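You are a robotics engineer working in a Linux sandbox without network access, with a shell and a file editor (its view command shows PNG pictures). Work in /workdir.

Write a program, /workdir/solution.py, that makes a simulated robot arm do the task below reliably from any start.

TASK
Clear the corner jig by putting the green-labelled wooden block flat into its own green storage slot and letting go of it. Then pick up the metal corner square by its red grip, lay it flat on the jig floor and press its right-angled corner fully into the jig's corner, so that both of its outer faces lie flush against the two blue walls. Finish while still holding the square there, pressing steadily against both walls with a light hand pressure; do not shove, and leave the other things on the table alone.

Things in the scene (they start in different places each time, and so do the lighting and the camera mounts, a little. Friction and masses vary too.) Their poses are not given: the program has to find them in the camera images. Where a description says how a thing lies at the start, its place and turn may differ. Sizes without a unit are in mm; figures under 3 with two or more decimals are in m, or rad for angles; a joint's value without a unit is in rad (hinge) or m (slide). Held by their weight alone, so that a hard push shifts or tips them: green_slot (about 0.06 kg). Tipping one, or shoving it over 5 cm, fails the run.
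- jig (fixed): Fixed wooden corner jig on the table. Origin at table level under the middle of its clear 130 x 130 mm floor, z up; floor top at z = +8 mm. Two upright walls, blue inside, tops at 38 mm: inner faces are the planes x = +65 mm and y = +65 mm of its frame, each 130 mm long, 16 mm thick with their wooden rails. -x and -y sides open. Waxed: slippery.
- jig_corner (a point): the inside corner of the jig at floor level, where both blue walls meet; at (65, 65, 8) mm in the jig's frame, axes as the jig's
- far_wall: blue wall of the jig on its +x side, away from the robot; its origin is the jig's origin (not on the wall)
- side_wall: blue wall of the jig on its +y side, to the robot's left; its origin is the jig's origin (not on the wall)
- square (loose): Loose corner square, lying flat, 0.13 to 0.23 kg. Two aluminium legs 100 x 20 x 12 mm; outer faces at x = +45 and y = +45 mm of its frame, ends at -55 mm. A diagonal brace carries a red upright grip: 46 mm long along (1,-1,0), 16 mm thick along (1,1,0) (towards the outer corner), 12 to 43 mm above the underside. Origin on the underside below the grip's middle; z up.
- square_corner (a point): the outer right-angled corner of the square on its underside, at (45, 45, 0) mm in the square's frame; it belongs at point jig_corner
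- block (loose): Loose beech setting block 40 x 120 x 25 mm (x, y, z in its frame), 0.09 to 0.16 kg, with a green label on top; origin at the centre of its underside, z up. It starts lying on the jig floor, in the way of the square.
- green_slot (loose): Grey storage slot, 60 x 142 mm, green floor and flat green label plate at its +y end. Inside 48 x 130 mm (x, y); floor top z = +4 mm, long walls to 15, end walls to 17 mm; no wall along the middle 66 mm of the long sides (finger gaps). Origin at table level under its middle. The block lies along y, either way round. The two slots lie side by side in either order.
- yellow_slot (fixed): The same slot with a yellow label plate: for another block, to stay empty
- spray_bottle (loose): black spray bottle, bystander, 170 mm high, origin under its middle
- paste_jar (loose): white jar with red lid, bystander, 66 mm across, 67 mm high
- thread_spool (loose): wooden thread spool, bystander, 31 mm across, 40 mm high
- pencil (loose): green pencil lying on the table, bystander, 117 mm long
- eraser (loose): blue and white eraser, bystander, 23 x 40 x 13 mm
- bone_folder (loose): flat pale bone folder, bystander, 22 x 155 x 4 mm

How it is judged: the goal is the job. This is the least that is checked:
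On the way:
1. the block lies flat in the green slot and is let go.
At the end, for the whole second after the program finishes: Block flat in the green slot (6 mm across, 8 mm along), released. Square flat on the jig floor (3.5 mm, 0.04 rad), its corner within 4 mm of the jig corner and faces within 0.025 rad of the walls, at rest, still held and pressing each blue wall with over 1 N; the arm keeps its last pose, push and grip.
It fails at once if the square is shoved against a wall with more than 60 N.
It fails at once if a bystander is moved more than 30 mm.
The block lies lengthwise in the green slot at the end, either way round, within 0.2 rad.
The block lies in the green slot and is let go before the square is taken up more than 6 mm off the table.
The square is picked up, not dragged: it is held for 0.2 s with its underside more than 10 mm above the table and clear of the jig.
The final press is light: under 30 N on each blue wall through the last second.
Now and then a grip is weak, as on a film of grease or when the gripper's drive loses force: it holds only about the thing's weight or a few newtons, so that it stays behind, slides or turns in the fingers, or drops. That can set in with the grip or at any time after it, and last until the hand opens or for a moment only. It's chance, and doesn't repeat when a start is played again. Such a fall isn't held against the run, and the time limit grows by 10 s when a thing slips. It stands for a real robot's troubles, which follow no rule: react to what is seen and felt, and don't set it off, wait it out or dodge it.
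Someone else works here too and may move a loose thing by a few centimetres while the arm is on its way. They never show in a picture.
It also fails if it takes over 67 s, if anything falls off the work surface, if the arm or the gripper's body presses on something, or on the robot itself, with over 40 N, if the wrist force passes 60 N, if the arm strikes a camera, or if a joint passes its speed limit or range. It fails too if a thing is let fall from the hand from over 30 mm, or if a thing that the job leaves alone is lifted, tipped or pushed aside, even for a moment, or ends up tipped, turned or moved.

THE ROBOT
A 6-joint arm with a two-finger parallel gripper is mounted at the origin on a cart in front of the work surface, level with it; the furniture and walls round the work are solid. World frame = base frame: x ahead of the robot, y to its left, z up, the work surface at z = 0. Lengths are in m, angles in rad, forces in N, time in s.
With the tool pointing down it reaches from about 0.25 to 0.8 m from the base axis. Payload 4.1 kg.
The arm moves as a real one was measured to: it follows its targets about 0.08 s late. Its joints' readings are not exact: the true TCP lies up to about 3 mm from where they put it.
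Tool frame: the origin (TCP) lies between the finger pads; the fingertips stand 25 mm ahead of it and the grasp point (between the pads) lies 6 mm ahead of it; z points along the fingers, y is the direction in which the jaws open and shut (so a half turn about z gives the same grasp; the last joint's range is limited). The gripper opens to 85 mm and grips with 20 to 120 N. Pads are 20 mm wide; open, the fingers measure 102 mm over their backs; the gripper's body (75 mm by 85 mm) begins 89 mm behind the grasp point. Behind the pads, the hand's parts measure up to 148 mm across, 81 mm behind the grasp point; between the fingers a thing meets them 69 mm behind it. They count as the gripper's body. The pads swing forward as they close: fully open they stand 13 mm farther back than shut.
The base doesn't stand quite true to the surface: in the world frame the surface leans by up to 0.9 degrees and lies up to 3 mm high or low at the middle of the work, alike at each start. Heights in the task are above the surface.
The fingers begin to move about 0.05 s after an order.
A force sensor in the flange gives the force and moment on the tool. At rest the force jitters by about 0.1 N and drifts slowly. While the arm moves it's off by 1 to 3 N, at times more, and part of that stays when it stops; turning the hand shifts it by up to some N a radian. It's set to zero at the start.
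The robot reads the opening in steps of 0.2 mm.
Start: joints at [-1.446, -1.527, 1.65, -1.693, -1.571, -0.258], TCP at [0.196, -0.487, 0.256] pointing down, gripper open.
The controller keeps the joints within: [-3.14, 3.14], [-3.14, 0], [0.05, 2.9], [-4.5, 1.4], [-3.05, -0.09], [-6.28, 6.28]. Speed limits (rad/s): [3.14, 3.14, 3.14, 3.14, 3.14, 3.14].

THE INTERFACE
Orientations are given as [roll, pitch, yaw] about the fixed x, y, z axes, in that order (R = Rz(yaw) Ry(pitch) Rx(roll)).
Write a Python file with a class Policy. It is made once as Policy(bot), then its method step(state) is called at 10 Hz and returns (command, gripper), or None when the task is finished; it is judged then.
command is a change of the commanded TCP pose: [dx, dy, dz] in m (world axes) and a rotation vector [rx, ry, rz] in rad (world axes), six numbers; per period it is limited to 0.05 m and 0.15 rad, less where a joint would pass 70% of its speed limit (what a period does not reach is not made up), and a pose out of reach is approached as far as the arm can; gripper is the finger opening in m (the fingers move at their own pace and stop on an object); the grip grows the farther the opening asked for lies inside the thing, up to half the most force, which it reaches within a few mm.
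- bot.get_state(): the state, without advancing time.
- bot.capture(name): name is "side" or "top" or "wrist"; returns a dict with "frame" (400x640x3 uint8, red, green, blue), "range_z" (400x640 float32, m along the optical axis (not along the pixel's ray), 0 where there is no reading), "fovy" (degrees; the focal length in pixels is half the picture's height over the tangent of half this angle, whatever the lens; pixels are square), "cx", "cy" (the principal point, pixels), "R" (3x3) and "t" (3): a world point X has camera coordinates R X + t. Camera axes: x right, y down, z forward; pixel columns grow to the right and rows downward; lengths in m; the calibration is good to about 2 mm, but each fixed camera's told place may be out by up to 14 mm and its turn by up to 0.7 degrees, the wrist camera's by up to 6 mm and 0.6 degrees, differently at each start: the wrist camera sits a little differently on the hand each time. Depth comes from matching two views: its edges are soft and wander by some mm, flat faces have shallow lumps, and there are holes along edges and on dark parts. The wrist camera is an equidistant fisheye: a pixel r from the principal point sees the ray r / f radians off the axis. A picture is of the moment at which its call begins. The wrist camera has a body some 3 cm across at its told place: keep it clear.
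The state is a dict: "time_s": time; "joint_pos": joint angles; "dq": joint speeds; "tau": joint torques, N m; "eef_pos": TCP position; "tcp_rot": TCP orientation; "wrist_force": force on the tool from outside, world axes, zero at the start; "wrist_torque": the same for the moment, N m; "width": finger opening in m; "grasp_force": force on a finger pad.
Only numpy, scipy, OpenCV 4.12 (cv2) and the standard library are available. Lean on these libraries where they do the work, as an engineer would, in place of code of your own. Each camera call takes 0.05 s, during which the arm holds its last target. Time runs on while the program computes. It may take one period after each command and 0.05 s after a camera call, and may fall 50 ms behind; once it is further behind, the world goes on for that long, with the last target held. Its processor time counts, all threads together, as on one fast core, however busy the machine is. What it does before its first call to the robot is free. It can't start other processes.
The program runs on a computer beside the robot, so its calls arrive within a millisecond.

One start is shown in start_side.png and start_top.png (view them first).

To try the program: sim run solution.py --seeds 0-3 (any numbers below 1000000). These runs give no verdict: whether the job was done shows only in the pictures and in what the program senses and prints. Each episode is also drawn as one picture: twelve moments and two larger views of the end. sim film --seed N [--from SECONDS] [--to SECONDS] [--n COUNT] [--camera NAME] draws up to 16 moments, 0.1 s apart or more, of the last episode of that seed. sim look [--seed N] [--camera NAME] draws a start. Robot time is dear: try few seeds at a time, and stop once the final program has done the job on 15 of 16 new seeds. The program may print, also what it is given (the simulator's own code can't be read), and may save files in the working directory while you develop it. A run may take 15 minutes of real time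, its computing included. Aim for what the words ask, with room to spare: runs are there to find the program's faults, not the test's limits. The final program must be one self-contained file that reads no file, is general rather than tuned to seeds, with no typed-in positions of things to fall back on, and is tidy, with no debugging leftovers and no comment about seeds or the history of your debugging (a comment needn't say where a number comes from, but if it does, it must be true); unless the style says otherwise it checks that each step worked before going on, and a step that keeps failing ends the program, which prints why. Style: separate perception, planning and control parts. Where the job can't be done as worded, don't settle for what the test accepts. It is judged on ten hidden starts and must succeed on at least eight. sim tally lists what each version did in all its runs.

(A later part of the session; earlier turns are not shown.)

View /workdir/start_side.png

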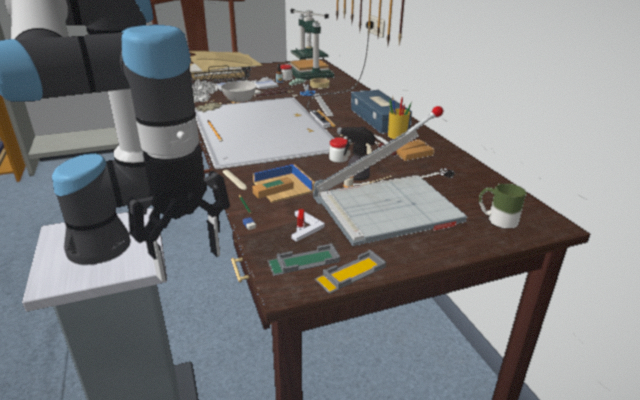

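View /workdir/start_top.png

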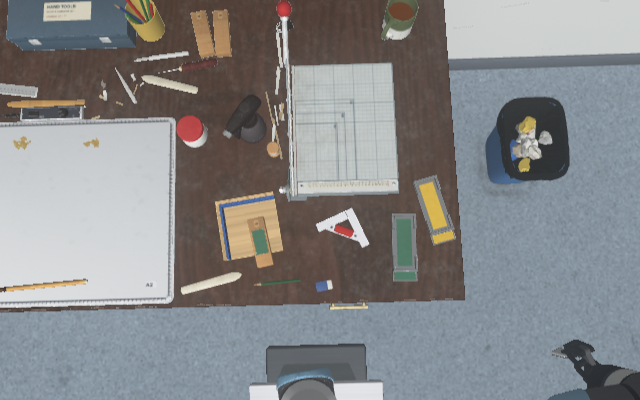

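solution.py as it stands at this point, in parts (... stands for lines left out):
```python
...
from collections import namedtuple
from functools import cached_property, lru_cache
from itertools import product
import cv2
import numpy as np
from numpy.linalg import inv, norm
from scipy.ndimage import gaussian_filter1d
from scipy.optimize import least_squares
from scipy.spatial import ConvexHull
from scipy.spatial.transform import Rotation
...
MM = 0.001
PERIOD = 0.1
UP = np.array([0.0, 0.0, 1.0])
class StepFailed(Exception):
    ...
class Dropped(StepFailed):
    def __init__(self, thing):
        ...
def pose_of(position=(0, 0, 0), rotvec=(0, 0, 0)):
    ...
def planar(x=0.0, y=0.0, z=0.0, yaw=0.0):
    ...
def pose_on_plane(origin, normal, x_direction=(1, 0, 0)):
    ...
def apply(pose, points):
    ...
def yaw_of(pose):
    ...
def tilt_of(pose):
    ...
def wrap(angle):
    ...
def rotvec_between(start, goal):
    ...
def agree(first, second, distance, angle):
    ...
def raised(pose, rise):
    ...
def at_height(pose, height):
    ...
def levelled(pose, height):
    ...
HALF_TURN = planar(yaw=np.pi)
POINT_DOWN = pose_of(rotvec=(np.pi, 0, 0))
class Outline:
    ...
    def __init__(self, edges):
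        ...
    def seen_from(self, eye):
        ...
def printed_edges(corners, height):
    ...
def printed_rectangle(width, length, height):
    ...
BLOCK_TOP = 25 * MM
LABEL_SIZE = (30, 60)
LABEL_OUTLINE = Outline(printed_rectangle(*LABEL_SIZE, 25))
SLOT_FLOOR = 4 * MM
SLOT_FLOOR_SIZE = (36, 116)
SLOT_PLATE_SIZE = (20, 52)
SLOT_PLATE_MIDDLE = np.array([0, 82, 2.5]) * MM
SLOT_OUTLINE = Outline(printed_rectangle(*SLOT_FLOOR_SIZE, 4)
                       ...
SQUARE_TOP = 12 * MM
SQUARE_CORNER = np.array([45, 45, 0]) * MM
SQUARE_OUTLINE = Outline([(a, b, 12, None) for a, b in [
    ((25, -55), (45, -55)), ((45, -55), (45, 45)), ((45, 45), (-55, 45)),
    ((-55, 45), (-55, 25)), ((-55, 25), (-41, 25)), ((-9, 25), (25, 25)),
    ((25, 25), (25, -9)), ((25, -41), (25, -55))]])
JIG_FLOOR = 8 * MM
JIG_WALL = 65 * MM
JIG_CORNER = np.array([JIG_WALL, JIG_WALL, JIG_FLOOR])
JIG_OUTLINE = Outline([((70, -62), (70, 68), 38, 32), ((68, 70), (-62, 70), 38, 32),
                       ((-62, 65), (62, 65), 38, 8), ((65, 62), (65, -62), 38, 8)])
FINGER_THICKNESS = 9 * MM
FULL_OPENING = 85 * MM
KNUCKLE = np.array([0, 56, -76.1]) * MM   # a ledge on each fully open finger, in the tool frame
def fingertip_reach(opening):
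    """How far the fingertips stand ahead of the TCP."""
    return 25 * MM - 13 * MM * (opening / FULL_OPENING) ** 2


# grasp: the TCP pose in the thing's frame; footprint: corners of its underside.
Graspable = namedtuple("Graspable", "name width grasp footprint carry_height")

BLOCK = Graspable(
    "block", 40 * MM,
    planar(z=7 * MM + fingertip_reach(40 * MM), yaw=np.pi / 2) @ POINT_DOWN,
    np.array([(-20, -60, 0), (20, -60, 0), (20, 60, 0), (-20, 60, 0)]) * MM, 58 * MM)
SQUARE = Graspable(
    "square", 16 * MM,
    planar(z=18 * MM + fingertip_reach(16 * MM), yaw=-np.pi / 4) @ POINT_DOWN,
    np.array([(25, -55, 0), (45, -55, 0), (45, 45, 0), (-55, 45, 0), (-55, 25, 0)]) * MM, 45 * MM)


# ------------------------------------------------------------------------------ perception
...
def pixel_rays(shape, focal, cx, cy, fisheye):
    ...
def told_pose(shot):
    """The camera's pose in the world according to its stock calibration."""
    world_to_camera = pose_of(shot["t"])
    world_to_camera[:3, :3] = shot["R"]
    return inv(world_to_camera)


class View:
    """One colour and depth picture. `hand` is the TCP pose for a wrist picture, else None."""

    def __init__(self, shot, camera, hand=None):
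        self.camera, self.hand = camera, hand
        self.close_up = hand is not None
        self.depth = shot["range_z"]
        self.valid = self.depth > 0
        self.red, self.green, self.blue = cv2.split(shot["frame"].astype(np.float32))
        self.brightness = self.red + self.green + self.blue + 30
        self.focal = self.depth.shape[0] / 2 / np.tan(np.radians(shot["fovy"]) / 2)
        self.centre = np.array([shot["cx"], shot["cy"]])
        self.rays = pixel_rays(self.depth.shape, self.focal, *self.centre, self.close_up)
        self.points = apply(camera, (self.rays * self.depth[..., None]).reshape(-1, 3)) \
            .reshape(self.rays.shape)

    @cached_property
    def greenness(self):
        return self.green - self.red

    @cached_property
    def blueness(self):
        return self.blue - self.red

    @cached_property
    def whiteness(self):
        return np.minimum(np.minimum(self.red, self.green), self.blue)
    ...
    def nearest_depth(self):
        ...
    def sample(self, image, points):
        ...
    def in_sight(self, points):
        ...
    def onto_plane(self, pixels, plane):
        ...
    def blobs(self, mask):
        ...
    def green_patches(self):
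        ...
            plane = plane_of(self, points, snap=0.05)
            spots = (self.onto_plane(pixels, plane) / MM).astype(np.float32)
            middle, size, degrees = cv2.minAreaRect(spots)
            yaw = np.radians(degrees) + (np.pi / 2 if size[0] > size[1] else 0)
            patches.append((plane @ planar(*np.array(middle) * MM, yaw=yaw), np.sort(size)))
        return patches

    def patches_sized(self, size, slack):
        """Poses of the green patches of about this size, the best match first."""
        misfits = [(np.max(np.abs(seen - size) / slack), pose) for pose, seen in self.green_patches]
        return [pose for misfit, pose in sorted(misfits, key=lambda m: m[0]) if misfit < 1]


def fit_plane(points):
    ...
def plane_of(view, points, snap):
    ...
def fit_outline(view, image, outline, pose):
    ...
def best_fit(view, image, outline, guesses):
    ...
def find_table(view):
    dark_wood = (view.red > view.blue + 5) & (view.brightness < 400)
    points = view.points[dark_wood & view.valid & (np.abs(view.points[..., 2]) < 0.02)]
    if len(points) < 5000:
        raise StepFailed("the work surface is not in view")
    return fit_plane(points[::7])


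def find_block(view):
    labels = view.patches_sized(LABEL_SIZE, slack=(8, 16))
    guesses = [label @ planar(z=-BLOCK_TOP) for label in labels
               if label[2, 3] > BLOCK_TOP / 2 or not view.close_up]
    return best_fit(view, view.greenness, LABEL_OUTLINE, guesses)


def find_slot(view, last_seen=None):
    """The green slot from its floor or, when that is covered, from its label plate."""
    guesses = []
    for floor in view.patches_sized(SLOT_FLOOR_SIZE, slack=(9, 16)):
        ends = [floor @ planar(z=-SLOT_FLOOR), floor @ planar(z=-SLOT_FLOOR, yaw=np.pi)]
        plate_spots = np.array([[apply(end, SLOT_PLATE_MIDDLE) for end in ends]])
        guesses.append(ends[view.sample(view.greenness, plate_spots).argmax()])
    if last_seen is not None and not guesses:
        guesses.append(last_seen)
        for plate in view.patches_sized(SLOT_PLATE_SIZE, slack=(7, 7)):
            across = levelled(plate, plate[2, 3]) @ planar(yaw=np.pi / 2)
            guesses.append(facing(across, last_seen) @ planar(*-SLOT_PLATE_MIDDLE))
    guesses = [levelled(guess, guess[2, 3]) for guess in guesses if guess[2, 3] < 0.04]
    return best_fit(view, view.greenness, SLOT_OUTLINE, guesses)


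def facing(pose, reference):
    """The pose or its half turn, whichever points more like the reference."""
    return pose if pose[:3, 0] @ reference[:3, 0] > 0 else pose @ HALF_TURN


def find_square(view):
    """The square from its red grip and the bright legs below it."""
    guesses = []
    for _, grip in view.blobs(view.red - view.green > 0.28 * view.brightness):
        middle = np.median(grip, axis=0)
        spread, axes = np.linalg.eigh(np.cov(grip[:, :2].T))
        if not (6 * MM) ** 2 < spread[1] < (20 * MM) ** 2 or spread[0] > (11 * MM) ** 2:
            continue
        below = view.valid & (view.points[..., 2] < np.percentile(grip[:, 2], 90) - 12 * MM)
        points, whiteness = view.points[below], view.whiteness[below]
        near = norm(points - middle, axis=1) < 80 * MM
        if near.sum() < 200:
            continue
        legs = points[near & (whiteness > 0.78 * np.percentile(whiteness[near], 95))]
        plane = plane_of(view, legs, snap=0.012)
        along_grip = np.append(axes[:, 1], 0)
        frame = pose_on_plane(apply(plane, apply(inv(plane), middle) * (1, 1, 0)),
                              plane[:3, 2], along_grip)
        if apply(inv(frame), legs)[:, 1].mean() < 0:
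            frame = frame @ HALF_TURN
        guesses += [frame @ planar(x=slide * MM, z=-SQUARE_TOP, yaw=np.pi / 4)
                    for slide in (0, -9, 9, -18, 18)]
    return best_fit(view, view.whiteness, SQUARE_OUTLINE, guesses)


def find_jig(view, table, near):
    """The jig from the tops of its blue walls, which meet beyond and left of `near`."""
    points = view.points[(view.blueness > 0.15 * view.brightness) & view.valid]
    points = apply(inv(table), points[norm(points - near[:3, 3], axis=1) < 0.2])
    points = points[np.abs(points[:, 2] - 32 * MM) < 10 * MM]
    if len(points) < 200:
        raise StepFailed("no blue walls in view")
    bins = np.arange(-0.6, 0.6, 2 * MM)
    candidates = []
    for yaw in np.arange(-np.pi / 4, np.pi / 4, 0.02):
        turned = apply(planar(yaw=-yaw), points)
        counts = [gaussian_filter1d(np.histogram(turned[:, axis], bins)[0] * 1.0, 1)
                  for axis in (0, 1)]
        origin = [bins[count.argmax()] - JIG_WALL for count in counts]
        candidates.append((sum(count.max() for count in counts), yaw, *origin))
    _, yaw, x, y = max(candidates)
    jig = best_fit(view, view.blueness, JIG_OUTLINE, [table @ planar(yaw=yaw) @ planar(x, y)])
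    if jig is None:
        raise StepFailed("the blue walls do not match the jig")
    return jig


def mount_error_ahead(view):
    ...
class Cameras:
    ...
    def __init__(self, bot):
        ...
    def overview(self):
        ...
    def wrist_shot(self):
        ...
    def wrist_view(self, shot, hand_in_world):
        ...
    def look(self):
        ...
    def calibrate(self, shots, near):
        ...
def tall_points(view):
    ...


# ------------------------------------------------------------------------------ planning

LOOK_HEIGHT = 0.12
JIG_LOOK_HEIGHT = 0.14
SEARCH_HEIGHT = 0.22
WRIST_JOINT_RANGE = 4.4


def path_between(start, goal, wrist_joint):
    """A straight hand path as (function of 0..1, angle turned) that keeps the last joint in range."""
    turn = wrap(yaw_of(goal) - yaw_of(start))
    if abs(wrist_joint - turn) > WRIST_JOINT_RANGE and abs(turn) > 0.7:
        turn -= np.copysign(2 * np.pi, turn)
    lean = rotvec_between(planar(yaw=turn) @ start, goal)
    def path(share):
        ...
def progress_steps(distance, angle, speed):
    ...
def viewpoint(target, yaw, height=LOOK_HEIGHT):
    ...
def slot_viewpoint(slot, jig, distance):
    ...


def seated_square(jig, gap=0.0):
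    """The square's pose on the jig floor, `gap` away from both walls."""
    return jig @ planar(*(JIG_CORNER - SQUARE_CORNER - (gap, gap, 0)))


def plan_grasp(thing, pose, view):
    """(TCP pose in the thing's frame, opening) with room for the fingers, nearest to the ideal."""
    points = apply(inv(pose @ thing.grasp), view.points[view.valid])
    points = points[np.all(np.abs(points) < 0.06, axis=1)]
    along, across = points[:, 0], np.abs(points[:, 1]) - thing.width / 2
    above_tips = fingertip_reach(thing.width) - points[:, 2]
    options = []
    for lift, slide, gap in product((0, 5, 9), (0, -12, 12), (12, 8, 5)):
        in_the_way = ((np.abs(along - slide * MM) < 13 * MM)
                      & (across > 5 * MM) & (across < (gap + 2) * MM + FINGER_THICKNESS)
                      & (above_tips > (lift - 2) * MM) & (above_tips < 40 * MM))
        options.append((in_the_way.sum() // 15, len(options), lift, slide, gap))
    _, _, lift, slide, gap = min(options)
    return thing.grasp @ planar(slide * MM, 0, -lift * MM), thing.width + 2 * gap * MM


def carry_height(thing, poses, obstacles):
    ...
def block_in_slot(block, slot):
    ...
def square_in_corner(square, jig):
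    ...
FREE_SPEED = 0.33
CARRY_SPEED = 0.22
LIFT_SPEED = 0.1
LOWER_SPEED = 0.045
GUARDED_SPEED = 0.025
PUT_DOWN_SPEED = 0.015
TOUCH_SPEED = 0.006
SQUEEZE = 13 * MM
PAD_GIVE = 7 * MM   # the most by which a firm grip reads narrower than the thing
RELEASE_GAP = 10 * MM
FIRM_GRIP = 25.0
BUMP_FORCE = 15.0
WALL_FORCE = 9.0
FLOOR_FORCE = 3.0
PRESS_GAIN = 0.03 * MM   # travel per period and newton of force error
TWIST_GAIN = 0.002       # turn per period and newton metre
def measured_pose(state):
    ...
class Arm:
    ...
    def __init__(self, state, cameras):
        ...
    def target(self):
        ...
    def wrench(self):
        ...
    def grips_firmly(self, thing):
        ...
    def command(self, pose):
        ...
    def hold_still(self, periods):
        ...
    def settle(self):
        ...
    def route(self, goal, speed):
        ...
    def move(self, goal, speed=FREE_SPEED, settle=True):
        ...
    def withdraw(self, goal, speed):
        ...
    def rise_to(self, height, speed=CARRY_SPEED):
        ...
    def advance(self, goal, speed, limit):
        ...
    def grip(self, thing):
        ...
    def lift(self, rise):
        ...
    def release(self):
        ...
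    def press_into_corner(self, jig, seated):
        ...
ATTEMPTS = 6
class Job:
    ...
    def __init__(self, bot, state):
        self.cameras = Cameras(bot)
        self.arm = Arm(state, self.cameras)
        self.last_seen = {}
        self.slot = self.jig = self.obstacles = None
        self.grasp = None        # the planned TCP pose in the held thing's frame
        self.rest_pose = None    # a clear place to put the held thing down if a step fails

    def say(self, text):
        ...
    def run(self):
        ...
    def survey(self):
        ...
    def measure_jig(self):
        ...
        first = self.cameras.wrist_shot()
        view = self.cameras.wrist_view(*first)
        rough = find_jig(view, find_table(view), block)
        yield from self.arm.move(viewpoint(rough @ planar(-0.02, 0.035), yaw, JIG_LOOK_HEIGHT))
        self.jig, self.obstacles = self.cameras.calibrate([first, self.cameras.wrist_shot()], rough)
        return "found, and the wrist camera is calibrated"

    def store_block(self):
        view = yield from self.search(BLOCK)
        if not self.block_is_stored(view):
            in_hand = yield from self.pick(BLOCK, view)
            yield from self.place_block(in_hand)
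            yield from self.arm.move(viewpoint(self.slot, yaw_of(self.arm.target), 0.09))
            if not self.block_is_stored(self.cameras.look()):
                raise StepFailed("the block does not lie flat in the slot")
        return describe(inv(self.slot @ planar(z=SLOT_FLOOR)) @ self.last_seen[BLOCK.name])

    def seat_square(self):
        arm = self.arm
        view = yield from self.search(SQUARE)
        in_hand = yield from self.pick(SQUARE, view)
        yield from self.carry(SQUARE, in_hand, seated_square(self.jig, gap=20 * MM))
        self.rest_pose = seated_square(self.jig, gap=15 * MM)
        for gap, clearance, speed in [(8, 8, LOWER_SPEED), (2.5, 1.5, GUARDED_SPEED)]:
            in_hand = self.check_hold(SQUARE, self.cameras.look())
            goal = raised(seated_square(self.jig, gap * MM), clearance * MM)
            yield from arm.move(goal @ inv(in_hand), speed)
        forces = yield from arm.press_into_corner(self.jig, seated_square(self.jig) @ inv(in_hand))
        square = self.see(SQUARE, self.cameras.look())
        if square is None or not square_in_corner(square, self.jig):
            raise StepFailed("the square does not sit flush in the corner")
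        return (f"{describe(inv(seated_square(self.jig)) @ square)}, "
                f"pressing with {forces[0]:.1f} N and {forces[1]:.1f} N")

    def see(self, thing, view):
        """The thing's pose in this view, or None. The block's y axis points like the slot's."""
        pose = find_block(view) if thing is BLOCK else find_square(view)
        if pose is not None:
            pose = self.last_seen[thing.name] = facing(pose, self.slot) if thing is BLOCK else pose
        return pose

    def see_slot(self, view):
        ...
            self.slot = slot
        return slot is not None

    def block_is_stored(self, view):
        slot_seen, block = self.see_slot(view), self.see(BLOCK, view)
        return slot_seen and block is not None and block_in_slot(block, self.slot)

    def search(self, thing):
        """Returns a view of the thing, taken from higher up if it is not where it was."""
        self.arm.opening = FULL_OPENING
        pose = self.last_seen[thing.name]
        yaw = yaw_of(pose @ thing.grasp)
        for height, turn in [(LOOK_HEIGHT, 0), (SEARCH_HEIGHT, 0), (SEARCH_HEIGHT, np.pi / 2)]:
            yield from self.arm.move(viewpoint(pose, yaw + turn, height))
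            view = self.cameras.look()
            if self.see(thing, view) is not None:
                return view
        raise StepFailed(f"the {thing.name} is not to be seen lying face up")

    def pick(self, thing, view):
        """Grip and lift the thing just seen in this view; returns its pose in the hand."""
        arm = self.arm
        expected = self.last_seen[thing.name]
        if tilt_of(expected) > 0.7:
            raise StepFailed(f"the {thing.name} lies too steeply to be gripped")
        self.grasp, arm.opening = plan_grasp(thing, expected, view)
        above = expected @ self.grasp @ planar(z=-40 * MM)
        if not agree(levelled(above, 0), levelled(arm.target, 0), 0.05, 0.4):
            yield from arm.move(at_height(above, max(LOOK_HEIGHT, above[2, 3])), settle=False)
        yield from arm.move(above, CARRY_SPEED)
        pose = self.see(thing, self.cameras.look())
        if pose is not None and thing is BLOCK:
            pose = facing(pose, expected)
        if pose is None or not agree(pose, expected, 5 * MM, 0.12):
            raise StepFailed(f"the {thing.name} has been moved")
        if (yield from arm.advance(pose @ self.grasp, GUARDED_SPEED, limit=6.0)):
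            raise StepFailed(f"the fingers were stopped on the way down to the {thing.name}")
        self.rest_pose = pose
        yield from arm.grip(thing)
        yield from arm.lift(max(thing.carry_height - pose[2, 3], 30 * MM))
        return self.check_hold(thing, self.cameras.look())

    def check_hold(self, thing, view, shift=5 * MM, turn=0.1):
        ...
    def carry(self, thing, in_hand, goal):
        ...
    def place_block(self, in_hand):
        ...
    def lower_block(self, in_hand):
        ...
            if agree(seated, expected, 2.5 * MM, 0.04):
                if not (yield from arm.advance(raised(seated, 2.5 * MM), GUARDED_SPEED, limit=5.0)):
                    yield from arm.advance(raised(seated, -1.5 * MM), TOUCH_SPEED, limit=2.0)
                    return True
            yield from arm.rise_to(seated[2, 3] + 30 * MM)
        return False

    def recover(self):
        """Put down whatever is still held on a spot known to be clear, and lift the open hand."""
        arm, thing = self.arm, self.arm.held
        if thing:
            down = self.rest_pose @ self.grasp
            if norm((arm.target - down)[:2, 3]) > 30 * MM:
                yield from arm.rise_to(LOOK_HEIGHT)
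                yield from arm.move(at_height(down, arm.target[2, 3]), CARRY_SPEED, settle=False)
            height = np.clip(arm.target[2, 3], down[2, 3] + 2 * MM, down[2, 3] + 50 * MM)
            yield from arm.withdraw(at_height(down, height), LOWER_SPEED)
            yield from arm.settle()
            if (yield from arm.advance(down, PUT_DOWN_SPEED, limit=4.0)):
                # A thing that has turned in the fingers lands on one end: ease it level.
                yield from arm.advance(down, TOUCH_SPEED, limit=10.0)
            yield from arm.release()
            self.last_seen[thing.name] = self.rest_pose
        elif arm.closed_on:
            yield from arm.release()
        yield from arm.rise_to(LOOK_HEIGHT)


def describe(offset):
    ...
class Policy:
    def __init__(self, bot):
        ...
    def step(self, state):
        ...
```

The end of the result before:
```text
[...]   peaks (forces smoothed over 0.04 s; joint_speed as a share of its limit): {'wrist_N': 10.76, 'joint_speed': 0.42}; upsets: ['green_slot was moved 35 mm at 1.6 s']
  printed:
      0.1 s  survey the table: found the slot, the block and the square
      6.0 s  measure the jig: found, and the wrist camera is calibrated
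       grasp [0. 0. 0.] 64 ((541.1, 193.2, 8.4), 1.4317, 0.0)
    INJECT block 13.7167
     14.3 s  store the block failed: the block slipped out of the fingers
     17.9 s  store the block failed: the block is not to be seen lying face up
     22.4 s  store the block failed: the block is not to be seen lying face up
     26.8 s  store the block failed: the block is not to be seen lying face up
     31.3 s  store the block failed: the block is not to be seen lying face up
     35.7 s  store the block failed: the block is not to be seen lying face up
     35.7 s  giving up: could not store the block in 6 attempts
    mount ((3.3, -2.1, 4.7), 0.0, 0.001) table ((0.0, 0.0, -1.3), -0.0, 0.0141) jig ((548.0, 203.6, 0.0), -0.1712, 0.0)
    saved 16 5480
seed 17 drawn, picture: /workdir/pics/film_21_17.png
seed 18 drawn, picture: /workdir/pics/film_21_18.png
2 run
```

```bash
cd /workdir; sim look --seed 15 --camera top; python3 -c "
import pickle,glob,cv2,numpy as np
o=[]
for k in (14,16):
    sh=pickle.load(open(glob.glob(f'd/r{k}_*')[0],'rb'))[0]
    o+=[s[1]['frame'][...,::-1] for s in sh[-3:-1]]
o+=[cv2.imread(sorted(glob.glob('pics/look_*'),key=lambda p:int(p[10:-4]))[-1])];o+=[cv2.resize(o[-1][200:300,260:420],None,fx=4,fy=4)]
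cv2.imwrite('m.png',np.vstack([np.hstack(o[i:i+2]) for i in range(0,len(o),2)]))"
cat > p2.py <<'E'
import pickle,os
class Policy:
    def __init__(s,bot): s.bot=bot
    def step(s,st):
        c=s.bot.capture('top');pickle.dump(c,open(f"/workdir/d/top_{abs(int(c['t'][0]*1e6))}.pkl",'wb'));print(abs(int(c['t'][0]*1e6)))
E
sim run p2.py --seeds 15
```

View /workdir/m.png

```text
picture: /workdir/pics/look_8.png
seed 15: ran (1.35 s)
  peaks (forces smoothed over 0.04 s; joint_speed as a share of its limit): {'wrist_N': 0.01, 'joint_speed': 0.0}
  printed:
    4411
1 run
```

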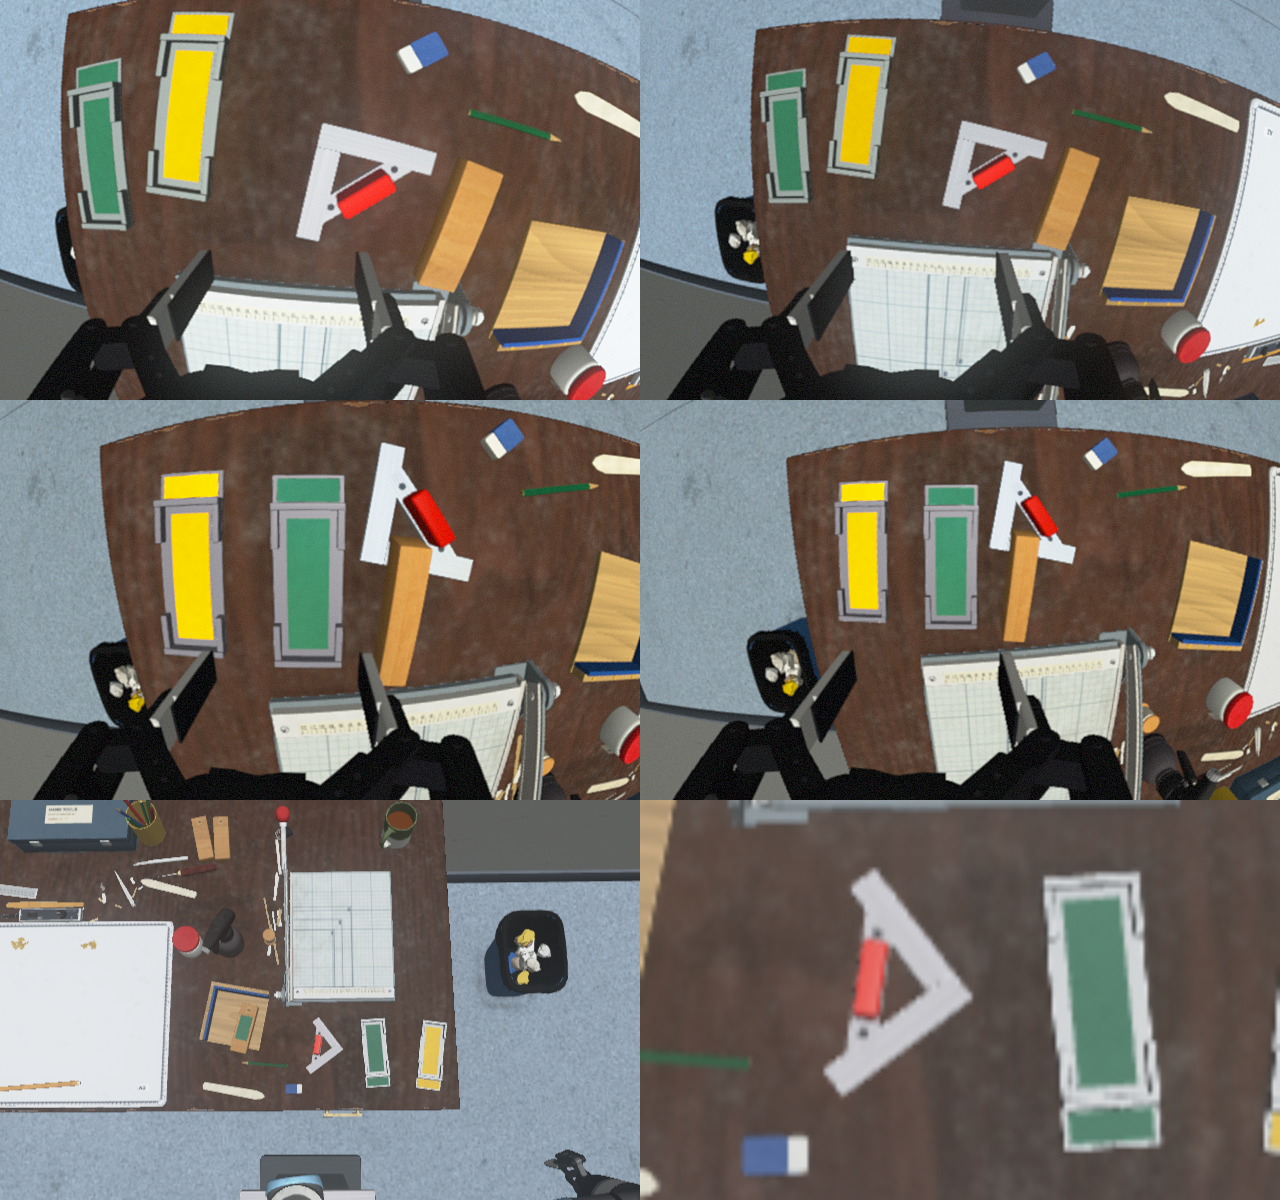

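```bash
cd /workdir; python3 - <<'E'
s=open('solution.py').read()
def rep(a,b):
    global s
    assert s.count(a)==1,(a,s.count(a));s=s.replace(a,b)
def between(a,b,new):
    global s
    i=s.index(a);j=s.index(b,i);s=s[:i]+new+s[j:]
rep('''SQUARE = Graspable(''','''# The block after a tumble: 25 mm wide and 40 mm high, with the label on one of its x faces.
BLOCK_ON_SIDE = Graspable(
    "block", 25 * MM,
    planar(z=24 * MM + fingertip_reach(25 * MM), yaw=np.pi / 2) @ POINT_DOWN,
    BLOCK.footprint * (25 / 40, 1, 1), 58 * MM)
SQUARE = Graspable(''')
between('''    @cached_property
    def green_patches''','    def patches_sized','''    def rectangle(self, pixels, plane):
        """(pose, size in mm) of the rectangle round these pixels; y lies along its long side."""
        middle, size, degrees = cv2.minAreaRect((self.onto_plane(pixels, plane) / MM).astype("f4"))
        yaw = np.radians(degrees) + (np.pi / 2 if size[0] > size[1] else 0)
        return plane @ planar(*np.array(middle) * MM, yaw=yaw), np.sort(size)

    @cached_property
    def green_patches(self):
        mask = (self.greenness > 0.06 * self.brightness) & (self.green > self.blue)
        return [self.rectangle(pixels, plane_of(self, points, snap=0.05))
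                for pixels, points in self.blobs(mask)]

''')
rep('''               if label[2, 3] > BLOCK_TOP / 2 or not view.close_up]
    return best_fit(view, view.greenness, LABEL_OUTLINE, guesses)
''','''               if (label[2, 3] > BLOCK_TOP / 2 or not view.close_up) and tilt_of(label) < 0.7]
    return best_fit(view, view.greenness, LABEL_OUTLINE, guesses)


def find_block_on_side(view):
    """The block from a bare narrow face that lies uppermost."""
    wood = (view.blueness < -0.17 * view.brightness) & (view.green > 0.55 * view.red)
    for (rows, columns), points in view.blobs(wood & (view.points[..., 2] > 34.5 * MM)):
        plane = plane_of(view, points, snap=0.05)
        on_face = np.abs(apply(inv(plane), view.points[rows, columns])[:, 2]) < 2 * MM
        if on_face.sum() > 500 and tilt_of(plane) < 0.5:
            face, size = view.rectangle((rows[on_face], columns[on_face]), plane)
            if np.all(np.abs(size - (25, 120)) < (9, 14)):
                return face @ planar(z=-40 * MM)
    return None


def shows_label(view, block_on_side):
    """Whether the +x face of the block on its side is the labelled one."""
    spots = np.array([[(12.5, y, z) for y in range(-24, 25, 4) for z in (14, 20, 26)]]) * MM
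    return np.mean(view.sample(view.greenness, apply(block_on_side, spots)) > 5) > 0.3
''')
between('def find_square','def find_jig','''def legs_below(view, grip):
    """Points on the pale metal that adjoins the grip."""
    offsets = view.points - np.median(grip, axis=0)
    near = (view.valid & (norm(offsets, axis=-1) < 85 * MM)
            & (view.points[..., 2] < np.percentile(grip[:, 2], 90) - 12 * MM))
    if near.sum() < 200:
        return None
    pale = (near & (view.whiteness > 0.6 * np.percentile(view.whiteness[near], 95))
            & (view.whiteness > 0.26 * view.brightness))
    count, labels = cv2.connectedComponents(pale.astype(np.uint8))
    adjoining = np.bincount(labels[pale][norm(offsets[pale][:, :2], axis=1) < 32 * MM],
                            minlength=count) > 10
    legs = view.points[adjoining[labels]]
    return legs if len(legs) > 100 else None


def find_square(view):
    """The square from its red grip and the pale legs below it."""
    red = (view.greenness < -0.19 * view.brightness) & (view.green - view.blue < 0.1 * view.brightness)
    guesses = []
    for _, grip in view.blobs(red):
        spread, axes = np.linalg.eigh(np.cov(grip[:, :2].T))
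        if not (6 * MM) ** 2 < spread[1] < (20 * MM) ** 2 or spread[0] > (11 * MM) ** 2:
            continue
        legs = legs_below(view, grip)
        if legs is None:
            continue
        plane = plane_of(view, legs, snap=0.012)
        foot = apply(plane, apply(inv(plane), np.median(grip, axis=0)) * (1, 1, 0))
        frame = pose_on_plane(foot, plane[:3, 2], np.append(axes[:, 1], 0))
        if apply(inv(frame), legs)[:, 1].mean() < 0:
            frame = frame @ HALF_TURN
        guesses += [frame @ planar(x=slide * MM, z=-SQUARE_TOP, yaw=np.pi / 4)
                    for slide in (0, -9, 9, -18, 18)]
    return best_fit(view, view.whiteness, SQUARE_OUTLINE, guesses)


''')
rep('''def plan_grasp''','''def rolled_over(jig, angle):
    """The block on its side, label towards the far wall, tipped back over its lower edge."""
    edge = jig @ pose_of((10 * MM, -15 * MM, JIG_FLOOR), (0, -angle, 0))
    return edge @ planar(BLOCK_ON_SIDE.width / 2)


def plan_grasp''')
rep("WRIST_JOINT_RANGE = 4.4\n","WRIST_JOINT_RANGE = 4.4\nROLL_ANGLE = 0.8   # well past the 0.56 rad at which the block on its side topples\n")
between('    def store_block','    def seat_square','''    def store_block(self):
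        found, view = yield from self.search(BLOCK, BLOCK_ON_SIDE)
        if found is BLOCK_ON_SIDE:
            yield from self.roll_block_face_up()
            _, view = yield from self.search(BLOCK)
        if not self.block_is_stored(view):
            yield from self.pick(BLOCK, view)
            yield from self.place_block(self.check_hold(BLOCK, self.cameras.look()))
            yield from self.arm.move(viewpoint(self.slot, yaw_of(self.arm.target), 0.09))
            if not self.block_is_stored(self.cameras.look()):
                raise StepFailed("the block does not lie flat in the slot")
        return describe(inv(self.slot @ planar(z=SLOT_FLOOR)) @ self.last_seen[BLOCK.name])

''')
rep('''        view = yield from self.search(SQUARE)
        in_hand = yield from self.pick(SQUARE, view)
''','''        _, view = yield from self.search(SQUARE)
        yield from self.pick(SQUARE, view)
        in_hand = self.check_hold(SQUARE, self.cameras.look())
''')
rep('''        pose = find_block(view) if thing is BLOCK else find_square(view)
        if pose is not None:
            pose = self.last_seen[thing.name] = facing(pose, self.slot) if thing is BLOCK else pose
''','''        if thing is SQUARE:
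            pose = find_square(view)
        else:
            pose = find_block(view) if thing is BLOCK else find_block_on_side(view)
            pose = None if pose is None else facing(pose, self.slot)
        if pose is not None:
            self.last_seen[thing.name] = pose
''')
between('    def search','    def pick','''    def search(self, *things):
        """Returns (the first of the things seen, the view), looking from higher up if need be."""
        self.arm.opening = FULL_OPENING
        pose = self.last_seen[things[0].name]
        yaw = yaw_of(pose @ things[0].grasp)
        for height, turn in [(LOOK_HEIGHT, 0), (SEARCH_HEIGHT, 0), (SEARCH_HEIGHT, np.pi / 2)]:
            yield from self.arm.move(viewpoint(pose, yaw + turn, height))
            view = self.cameras.look()
            for thing in things:
                if self.see(thing, view) is not None:
                    return thing, view
        raise StepFailed(f"the {things[0].name} is not to be seen in a pose it can be taken from")

''')
rep('''this view; returns its pose in the hand."""''','''this view."""''')
rep('''        return self.check_hold(thing, self.cameras.look())
''','')
rep("if pose is not None and thing is BLOCK:","if pose is not None and thing is not SQUARE:")
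rep('''    def recover(self):''','''    def roll_block_face_up(self):
        """Tip a block that fell on its side past its balance point, on the empty jig floor."""
        arm = self.arm
        pose = self.last_seen[BLOCK.name]
        for labelled in (pose, pose @ HALF_TURN):
            beside = viewpoint(labelled @ planar(0.11), yaw_of(arm.target), SEARCH_HEIGHT)
            yield from arm.move(beside)
            if shows_label(self.cameras.look(), labelled):
                break
        else:
            raise StepFailed("the block lies on its side and its label is not to be seen")
        _, view = yield from self.search(BLOCK_ON_SIDE)
        yield from self.pick(BLOCK_ON_SIDE, view)
        in_hand = facing(inv(self.grasp), inv(arm.target) @ labelled)
        yield from self.carry(BLOCK_ON_SIDE, in_hand, rolled_over(self.jig, 0))
        self.rest_pose = rolled_over(self.jig, 0) @ in_hand.T.round() @ inv(self.grasp).round()
        tipped = rolled_over(self.jig, ROLL_ANGLE) @ inv(in_hand)
        yield from arm.move(raised(tipped, 15 * MM), LOWER_SPEED)
        yield from arm.advance(tipped, PUT_DOWN_SPEED, limit=4.0)
        yield from arm.release()
        yield from arm.withdraw(arm.target @ planar(z=-40 * MM), LOWER_SPEED)
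        yield from arm.rise_to(LOOK_HEIGHT)
        self.last_seen[BLOCK.name] = facing(rolled_over(self.jig, 0), pose)

    def recover(self):''')
rep("rolled_over(self.jig, 0) @ in_hand.T.round() @ inv(self.grasp).round()","rolled_over(self.jig, 0) @ inv(in_hand) @ inv(self.grasp)")
rep("facing(rolled_over(self.jig, 0), pose)","self.rest_pose @ planar()")
rep("self.rest_pose @ planar()","self.rest_pose")
open('solution.py','w').write(s)
E
cat > off2.py <<'E'
import glob,pickle,time
from solution import *
def f(p): return None if p is None else (tuple((p[:3,3]*1000).round(1).tolist()),round(float(yaw_of(p)),3),round(float(tilt_of(p)),3))
for fn in glob.glob('d/top_*'):
    c=pickle.load(open(fn,'rb'));v=View(c,told_pose(c));sq=find_square(v);print(f(find_block(v)),f(find_slot(v)),f(sq))
    g=np.array([[apply(sq,np.array([0,0,.043]))]]);print([v.sample(x,g).item() for x in(v.red,v.green,v.blue)])
for fn in sorted(glob.glob('d/r*')):
    o='';T=0
    for t,shot,cam,hand in pickle.load(open(fn,'rb'))[0]:
        t0=time.process_time();v=View(shot,cam,hand);s=find_square(v);T=max(T,time.process_time()-t0)
        o+=' '+('Q' if s is not None else '-')+('B' if find_block(v) is not None else '-')+('o' if find_block_on_side(v) is not None else '-')
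    print(fn,o,round(T,2))
E
OMP_NUM_THREADS=1 python3 off2.py
```

```text
((535.3, 157.1, 13.4), 1.326, 0.0) ((487.6, -162.1, 1.2), 1.637, 0.0) ((493.6, -21.7, 2.2), -2.453, 0.0)
[233.0, 101.3125, 95.0]
d/r0_5430.pkl  QB- QB- QB- QB- QB- QB- QB- QB- QB- Q-- Q-- Q-- 0.07
d/r10_5974.pkl  QB- QB- QB- QB- QB- QB- QB- QB- QB- QB- Q-- Q-- 0.06
d/r11_5726.pkl  QB- QB- QB- QB- -B- QB- QB- QB- QB- Q-- QB- Q-- Q-- Q-- Q-- Q-- 0.08
d/r12_5436.pkl  QB- QB- QB- QB- QB- QB- Q-- Q-- Q-- Q-- Q-- Q-- Q-- Q-- Q-- Q-- Q-- 0.04
d/r13_5634.pkl  QB- QB- QB- QB- QB- QB- Q-- Q-- Q-- Q-- Q-- Q-- Q-- Q-- Q-- Q-- Q-- Q-- Q-- 0.04
d/r14_5919.pkl  QB- QB- QB- Q-- Q-- Q-- Q-- Q-- Q-- Q-- Q-- Q-- Q-- Q-- Q-- Q-- Q-- Q-- 0.06
d/r15_5971.pkl  -B- -B- -B- QB- QB- QB- QB- QB- QB- QB- QB- QB- Q-- Q-- Q-- QB- Q-- Q-- 0.06
d/r16_5480.pkl  QB- -B- QB- QB- Q-o Q-o Q-o Q-o Q-o Q-o Q-o Q-o Q-o Q-o Q-o Q-o Q-o Q-o Q-o 0.05
d/r17_5367.pkl  QB- QB- QB- QB- QB- QB- QB- QB- QB- QB- QB- QB- QB- Q-- Q-- Q-- Q-- Q-- Q-- 0.09
d/r1_5448.pkl  QB- 0.04
d/r2_5655.pkl  QB- QB- QB- QB- QB- QB- QB- QB- QB- QB- QB- QB- QB- 0.05
d/r3_5409.pkl  QB- QB- QB- QB- QB- QB- QB- QB- QB- QB- Q-- Q-- Q-- 0.07
d/r4_5793.pkl  QB- QB- QB- QB- QB- QB- QB- QB- QB- QB- Q-- Q-- Q-- 0.07
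d/r5_5256.pkl  QB- QB- QB- QB- QB- QB- QB- QB- QB- --- Q-- Q-- 0.05
d/r6_5481.pkl  QB- QB- QB- QB- QB- QB- Q-- QB- QB- Q-- Q-- Q-- 0.07
d/r7_5295.pkl  QB- QB- QB- QB- QB- QB- Q-- Q-- Q-- Q-- Q-- Q-- 0.07
d/r8_5721.pkl  QB- QB- QB- QB- QB- QB- Q-- Q-- Q-- Q-- Q-- Q-- 0.05
d/r9_5945.pkl  QB- QB- QB- QB- QB- QB- Q-- Q-- Q-- Q-- Q-- Q-- 0.04
```

```bash
cd /workdir; python3 - <<'E'
s=open('solution.py').read()
a="    red = (view.greenness < -0.19 * view.brightness) & (view.green - view.blue < 0.1 * view.brightness)\n"
assert a in s
s=s.replace(a,"    red = ((view.red - view.green > 0.1 * view.brightness + 25)\n           & (view.green - view.blue < 0.1 * view.brightness))\n")
open('solution.py','w').write(s)
E
cat > off3.py <<'E'
import glob,pickle,time,solution
from solution import *
def f(p): return None if p is None else (tuple((p[:3,3]*1000).round(1).tolist()),round(float(yaw_of(p)),3),round(float(tilt_of(p)),3))
L=lambda k,i:pickle.load(open(glob.glob(f'd/r{k}_*')[0],'rb'))[0][i]
t,shot,cam,hand=L(5,9);v=View(shot,cam,hand);print(f(find_square(v)),f(hand@inv(SQUARE.grasp)))
red=((v.red - v.green > 0.1 * v.brightness + 25)& (v.green - v.blue < 0.1 * v.brightness))
im=shot['frame'][...,::-1].copy()
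for px,g in v.blobs(red):
    print(len(g),np.sqrt(np.linalg.eigvalsh(np.cov(g[:,:2].T))),np.median(g,0));l=legs_below(v,g);print(None if l is None else (len(l),f(fit_plane(l))));im[px]=(255,0,255)
t,shot,cam,hand=L(14,-3);view=View(shot,cam,hand);im2=shot['frame'][...,::-1].copy()
wood = (view.blueness < -0.17 * view.brightness) & (view.green > 0.55 * view.red)
for (rows, columns), points in view.blobs(wood & (view.points[..., 2] > 34.5 * MM)):
    plane = plane_of(view, points, snap=0.05);on=np.abs(apply(inv(plane), view.points[rows, columns])[:, 2]) < 2 * MM
    print(f(plane),on.sum(),len(on),view.rectangle((rows[on], columns[on]), plane)[1]);im2[rows,columns]=(255,0,0);im2[rows[on],columns[on]]=(255,0,255)
cv2.imwrite('m.png',np.hstack([im,im2]))
E
python3 off3.py
```

View /workdir/m.png

```text
None ((525.6, 212.2, 45.3), 0.114, 0.001)
3840 [0.01610558 0.01821348] [0.72859906 0.29073592 0.06584881]
(1226, ((715.5, 297.2, 34.4), -0.104, 0.53))
1110 [0.00437945 0.00533287] [0.53913654 0.20020807 0.08679357]
(6043, ((557.4, 209.3, 56.8), -0.0, 0.005))
470 [0.00319371 0.00839791] [0.52011742 0.21986844 0.08797206]
(6243, ((555.8, 210.4, 56.8), -0.0, 0.006))
```

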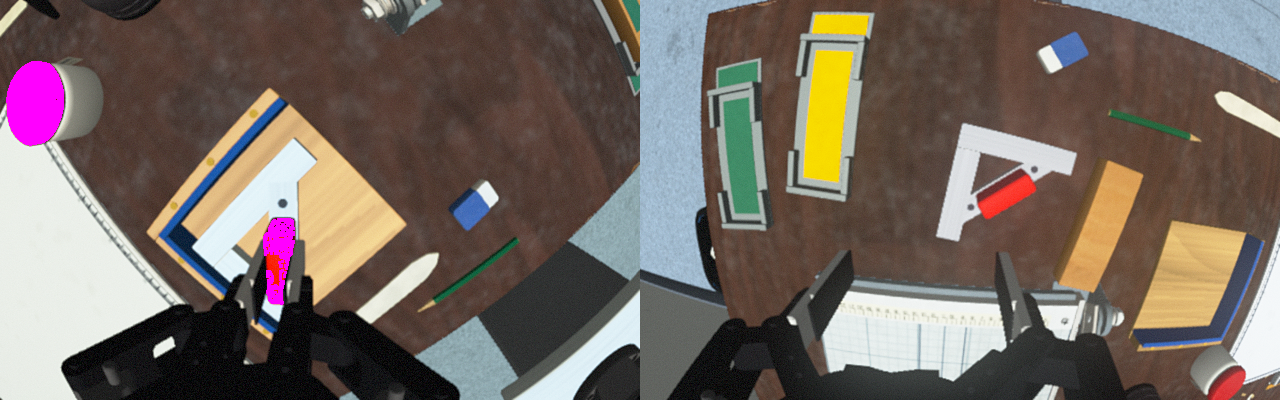

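```bash
cd /workdir; python3 - <<'E'
s=open('solution.py').read()
def rep(a,b):
    global s
    assert s.count(a)==1,(a,s.count(a));s=s.replace(a,b)
def between(a,b,new):
    global s
    i=s.index(a);j=s.index(b,i);s=s[:i]+new+s[j:]
rep('''    red = ((view.red - view.green > 0.1 * view.brightness + 25)
           & (view.green - view.blue < 0.1 * view.brightness))
''','''    redness = -view.greenness
    red = (redness > 0.1 * view.brightness + 25) & (view.green - view.blue < 0.5 * redness)
''')
between('def find_block(view)','def shows_label','''def find_block(view):
    """The block lying flat: from its label or, if it has tumbled label down, from its bare face."""
    labels = view.patches_sized(LABEL_SIZE, slack=(8, 16))
    guesses = [label @ planar(z=-BLOCK_TOP) for label in labels
               if (label[2, 3] > BLOCK_TOP / 2 or not view.close_up) and tilt_of(label) < 0.7]
    block = best_fit(view, view.greenness, LABEL_OUTLINE, guesses)
    return find_bare_block(view, BLOCK.width, BLOCK_TOP) if block is None else block


def find_block_on_side(view):
    return find_bare_block(view, BLOCK_ON_SIDE.width, BLOCK.width)


def find_bare_block(view, width, height):
    """The block from the plain wooden face, `width` across, that lies uppermost."""
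    wood = (view.blueness < -0.17 * view.brightness) & (view.green > 0.55 * view.red)
    for (rows, columns), points in view.blobs(wood & (view.points[..., 2] > height - 5.5 * MM)):
        plane = plane_of(view, points, snap=0.05)
        on_face = np.abs(apply(inv(plane), view.points[rows, columns])[:, 2]) < 2 * MM
        if on_face.sum() > 500 and tilt_of(plane) < 0.5:
            face, size = view.rectangle((rows[on_face], columns[on_face]), plane)
            if np.all(np.abs(size - (width / MM, 120)) < (7, 10)):
                return face @ planar(z=-height)
    return None


''')
open('solution.py','w').write(s)
E
OMP_NUM_THREADS=1 python3 off2.py; for k in mid:15-16 side:18; do (cat solution.py tail.py; echo "KIND='${k%:*}'"; cat inj.py) > dev.py; sim run dev.py --seeds ${k#*:}; done
```

```text
((535.3, 157.1, 13.4), 1.326, 0.0) ((487.6, -162.1, 1.2), 1.637, 0.0) ((493.7, -21.7, 2.2), -2.455, 0.0)
[233.0, 101.375, 95.0]
d/r0_5430.pkl  QB- QB- QB- QB- QB- QB- QB- QB- QB- Q-- Q-- Q-- 0.06
d/r10_5974.pkl  QB- QB- QB- QB- QB- QB- QB- QB- QB- QB- Q-- Q-- 0.06
d/r11_5726.pkl  QB- QB- QB- QB- -B- QB- QB- QB- QB- Q-- QB- Q-- Q-- Q-- Q-- Q-- 0.07
d/r12_5436.pkl  QB- QB- QB- QB- QB- QB- Q-- Q-- Q-- Q-- Q-- Q-- Q-- Q-- Q-- Q-- Q-- 0.04
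d/r13_5634.pkl  QB- QB- QB- QB- QB- QB- Q-- Q-- Q-- Q-- Q-- Q-- Q-- Q-- Q-- Q-- Q-- Q-- Q-- 0.04
d/r14_5919.pkl  QB- QB- QB- QB- QB- QB- QB- QB- QB- QB- QB- QB- QB- QB- QB- QB- QB- QB- 0.05
d/r15_5971.pkl  -B- -B- -B- QB- QB- QB- QB- QB- QB- QB- QB- QB- Q-- Q-- Q-- QB- Q-- Q-- 0.05
d/r16_5480.pkl  QB- -B- QB- QB- Q-o Q-o Q-o Q-o Q-o Q-o Q-o Q-o Q-o Q-o Q-o Q-o Q-o Q-o Q-o 0.05
d/r17_5367.pkl  QB- QB- QB- QB- QB- QB- QB- QB- QB- QB- QB- QB- QB- Q-- Q-- Q-- Q-- Q-- Q-- 0.06
d/r1_5448.pkl  QB- 0.04
d/r2_5655.pkl  QB- QB- QB- QB- QB- QB- QB- QB- QB- QB- QB- QB- QB- 0.05
d/r3_5409.pkl  QB- QB- QB- QB- QB- QB- QB- QB- QB- QB- Q-- Q-- Q-- 0.05
d/r4_5793.pkl  QB- QB- QB- QB- QB- QB- QB- QB- QB- QB- Q-- Q-- Q-- 0.07
d/r5_5256.pkl  QB- QB- QB- QB- QB- QB- QB- QB- QB- Q-- Q-- Q-- 0.05
d/r6_5481.pkl  QB- QB- QB- QB- QB- QB- Q-- QB- QB- Q-- Q-- Q-- 0.06
d/r7_5295.pkl  QB- QB- QB- QB- QB- QB- Q-- Q-- Q-- Q-- Q-- Q-- 0.06
d/r8_5721.pkl  QB- QB- QB- QB- QB- QB- Q-- Q-- Q-- Q-- Q-- Q-- 0.04
d/r9_5945.pkl  QB- QB- QB- QB- QB- QB- Q-- Q-- Q-- Q-- Q-- Q-- 0.04
seed 15: ran (49.97 s, 0.22 s of it while the program computed)
  peaks (forces smoothed over 0.04 s; joint_speed as a share of its limit): {'wrist_N': 12.18, 'joint_speed': 0.42}
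  printed:
      0.1 s  survey the table: found the slot, the block and the square
      5.9 s  measure the jig: found, and the wrist camera is calibrated
       grasp [0. 0. 0.] 64 ((533.2, 152.5, 8.6), 1.3265, 0.0)
    INJECT block 12.0667
     12.7 s  store the block failed: the block slipped out of the fingers
       grasp [0. 0. 0.] 56 ((515.4, 23.1, 0.6), 1.5114, 0.0)
     24.3 s  store the block: off by (-0.6, -0.0, 0.1) mm, turned -0.008 rad, tilted 0.000 rad
       grasp [-0.  0.  0.] 40 ((491.2, -26.0, -0.1), -2.5065, 0.0)
     28.9 s  seat the square failed: the grip on the square went weak
       grasp [-0.  0.  0.] 40 ((491.0, -26.3, -0.1), -2.5089, 0.0)
    INJECT square 36.5167
     37.1 s  seat the square failed: the square slipped out of the fingers
       grasp [-0.  0.  0.] 40 ((533.2, 62.6, 4.6), -1.3632, 0.1047)
     48.6 s  seat the square: off by (-0.6, -0.3, 0.2) mm, turned -0.002 rad, tilted 0.000 rad, pressing with 8.4 N and 8.2 N
    mount ((-0.5, 4.3, 4.5), -0.0, 0.0094) table ((0.0, 0.0, -1.9), -0.0, 0.0142) jig ((557.1, 170.6, 0.0), -0.1808, 0.0)
    saved 19 5571
seed 16: ran (47.78 s, 0.23 s of it while the program computed)
  peaks (forces smoothed over 0.04 s; joint_speed as a share of its limit): {'wrist_N': 14.27, 'joint_speed': 0.55}; upsets: ['green_slot was moved 20 mm at 1.1 s']
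  printed:
      0.1 s  survey the table: found the slot, the block and the square
      5.9 s  measure the jig: found, and the wrist camera is calibrated
       grasp [0. 0. 0.] 64 ((572.0, 168.2, 8.7), 1.655, 0.0)
    INJECT block 12.175
     12.8 s  store the block failed: the block slipped out of the fingers
       grasp [ 0.  0. -5.] 64 ((531.9, 40.8, 0.1), 1.3655, 0.0)
     25.8 s  store the block: off by (0.1, -0.5, -0.4) mm, turned 0.006 rad, tilted 0.000 rad
       grasp [-0.  0.  0.] 40 ((504.7, -51.0, -0.0), 2.9877, 0.0)
    INJECT square 33.025
     33.6 s  seat the square failed: the square slipped out of the fingers
       grasp [-0.  0.  0.] 40 ((545.3, 85.6, -0.1), -2.0988, 0.0)
     46.4 s  seat the square: off by (-0.8, -0.2, 0.4) mm, turned -0.001 rad, tilted 0.000 rad, pressing with 8.8 N and 8.2 N
    mount ((3.3, -0.2, 3.5), 0.0, 0.0034) table ((0.0, 0.0, -2.3), -0.0, 0.0142) jig ((592.0, 192.4, 0.0), -0.0599, 0.0)
    saved 18 5919
seed 15 drawn, picture: /workdir/pics/film_24_15.png
seed 16 drawn, picture: /workdir/pics/film_24_16.png
2 run
seed 18: ran (65.26 s, 0.16 s of it while the program computed)
  peaks (forces smoothed over 0.04 s; joint_speed as a share of its limit): {'wrist_N': 11.85, 'joint_speed': 0.68}; upsets: ['green_slot was moved 35 mm at 1.6 s']
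  printed:
      0.1 s  survey the table: found the slot, the block and the square
      6.0 s  measure the jig: found, and the wrist camera is calibrated
       grasp [0. 0. 0.] 64 ((541.1, 193.2, 8.5), 1.4293, 0.0)
    INJECT block 13.7083
     14.3 s  store the block failed: the block slipped out of the fingers
       grasp [0. 0. 0.] 49 ((514.1, -97.7, 7.7), 1.478, 0.129)
       grasp [0. 0. 0.] 64 ((539.8, 188.6, 8.5), 2.9786, 0.0)
     46.3 s  store the block: off by (0.5, 0.4, 0.1) mm, turned 0.002 rad, tilted 0.000 rad
       grasp [-0.  0.  0.] 40 ((442.2, -73.0, -0.3), -1.8177, 0.0)
    INJECT square 52.3583
     53.0 s  seat the square failed: the square slipped out of the fingers
       grasp [-0.  0.  0.] 40 ((476.8, 38.7, -0.2), -1.1566, 0.0)
     63.9 s  seat the square: off by (-0.1, -0.2, 0.1) mm, turned -0.000 rad, tilted 0.000 rad, pressing with 8.0 N and 8.3 N
    mount ((3.3, -2.1, 4.7), 0.0, 0.0009) table ((0.0, 0.0, -1.3), -0.0, 0.0142) jig ((548.0, 203.6, 0.0), -0.1708, 0.0)
    saved 20 5480
seed 18 drawn, picture: /workdir/pics/film_25_18.png
1 run
```

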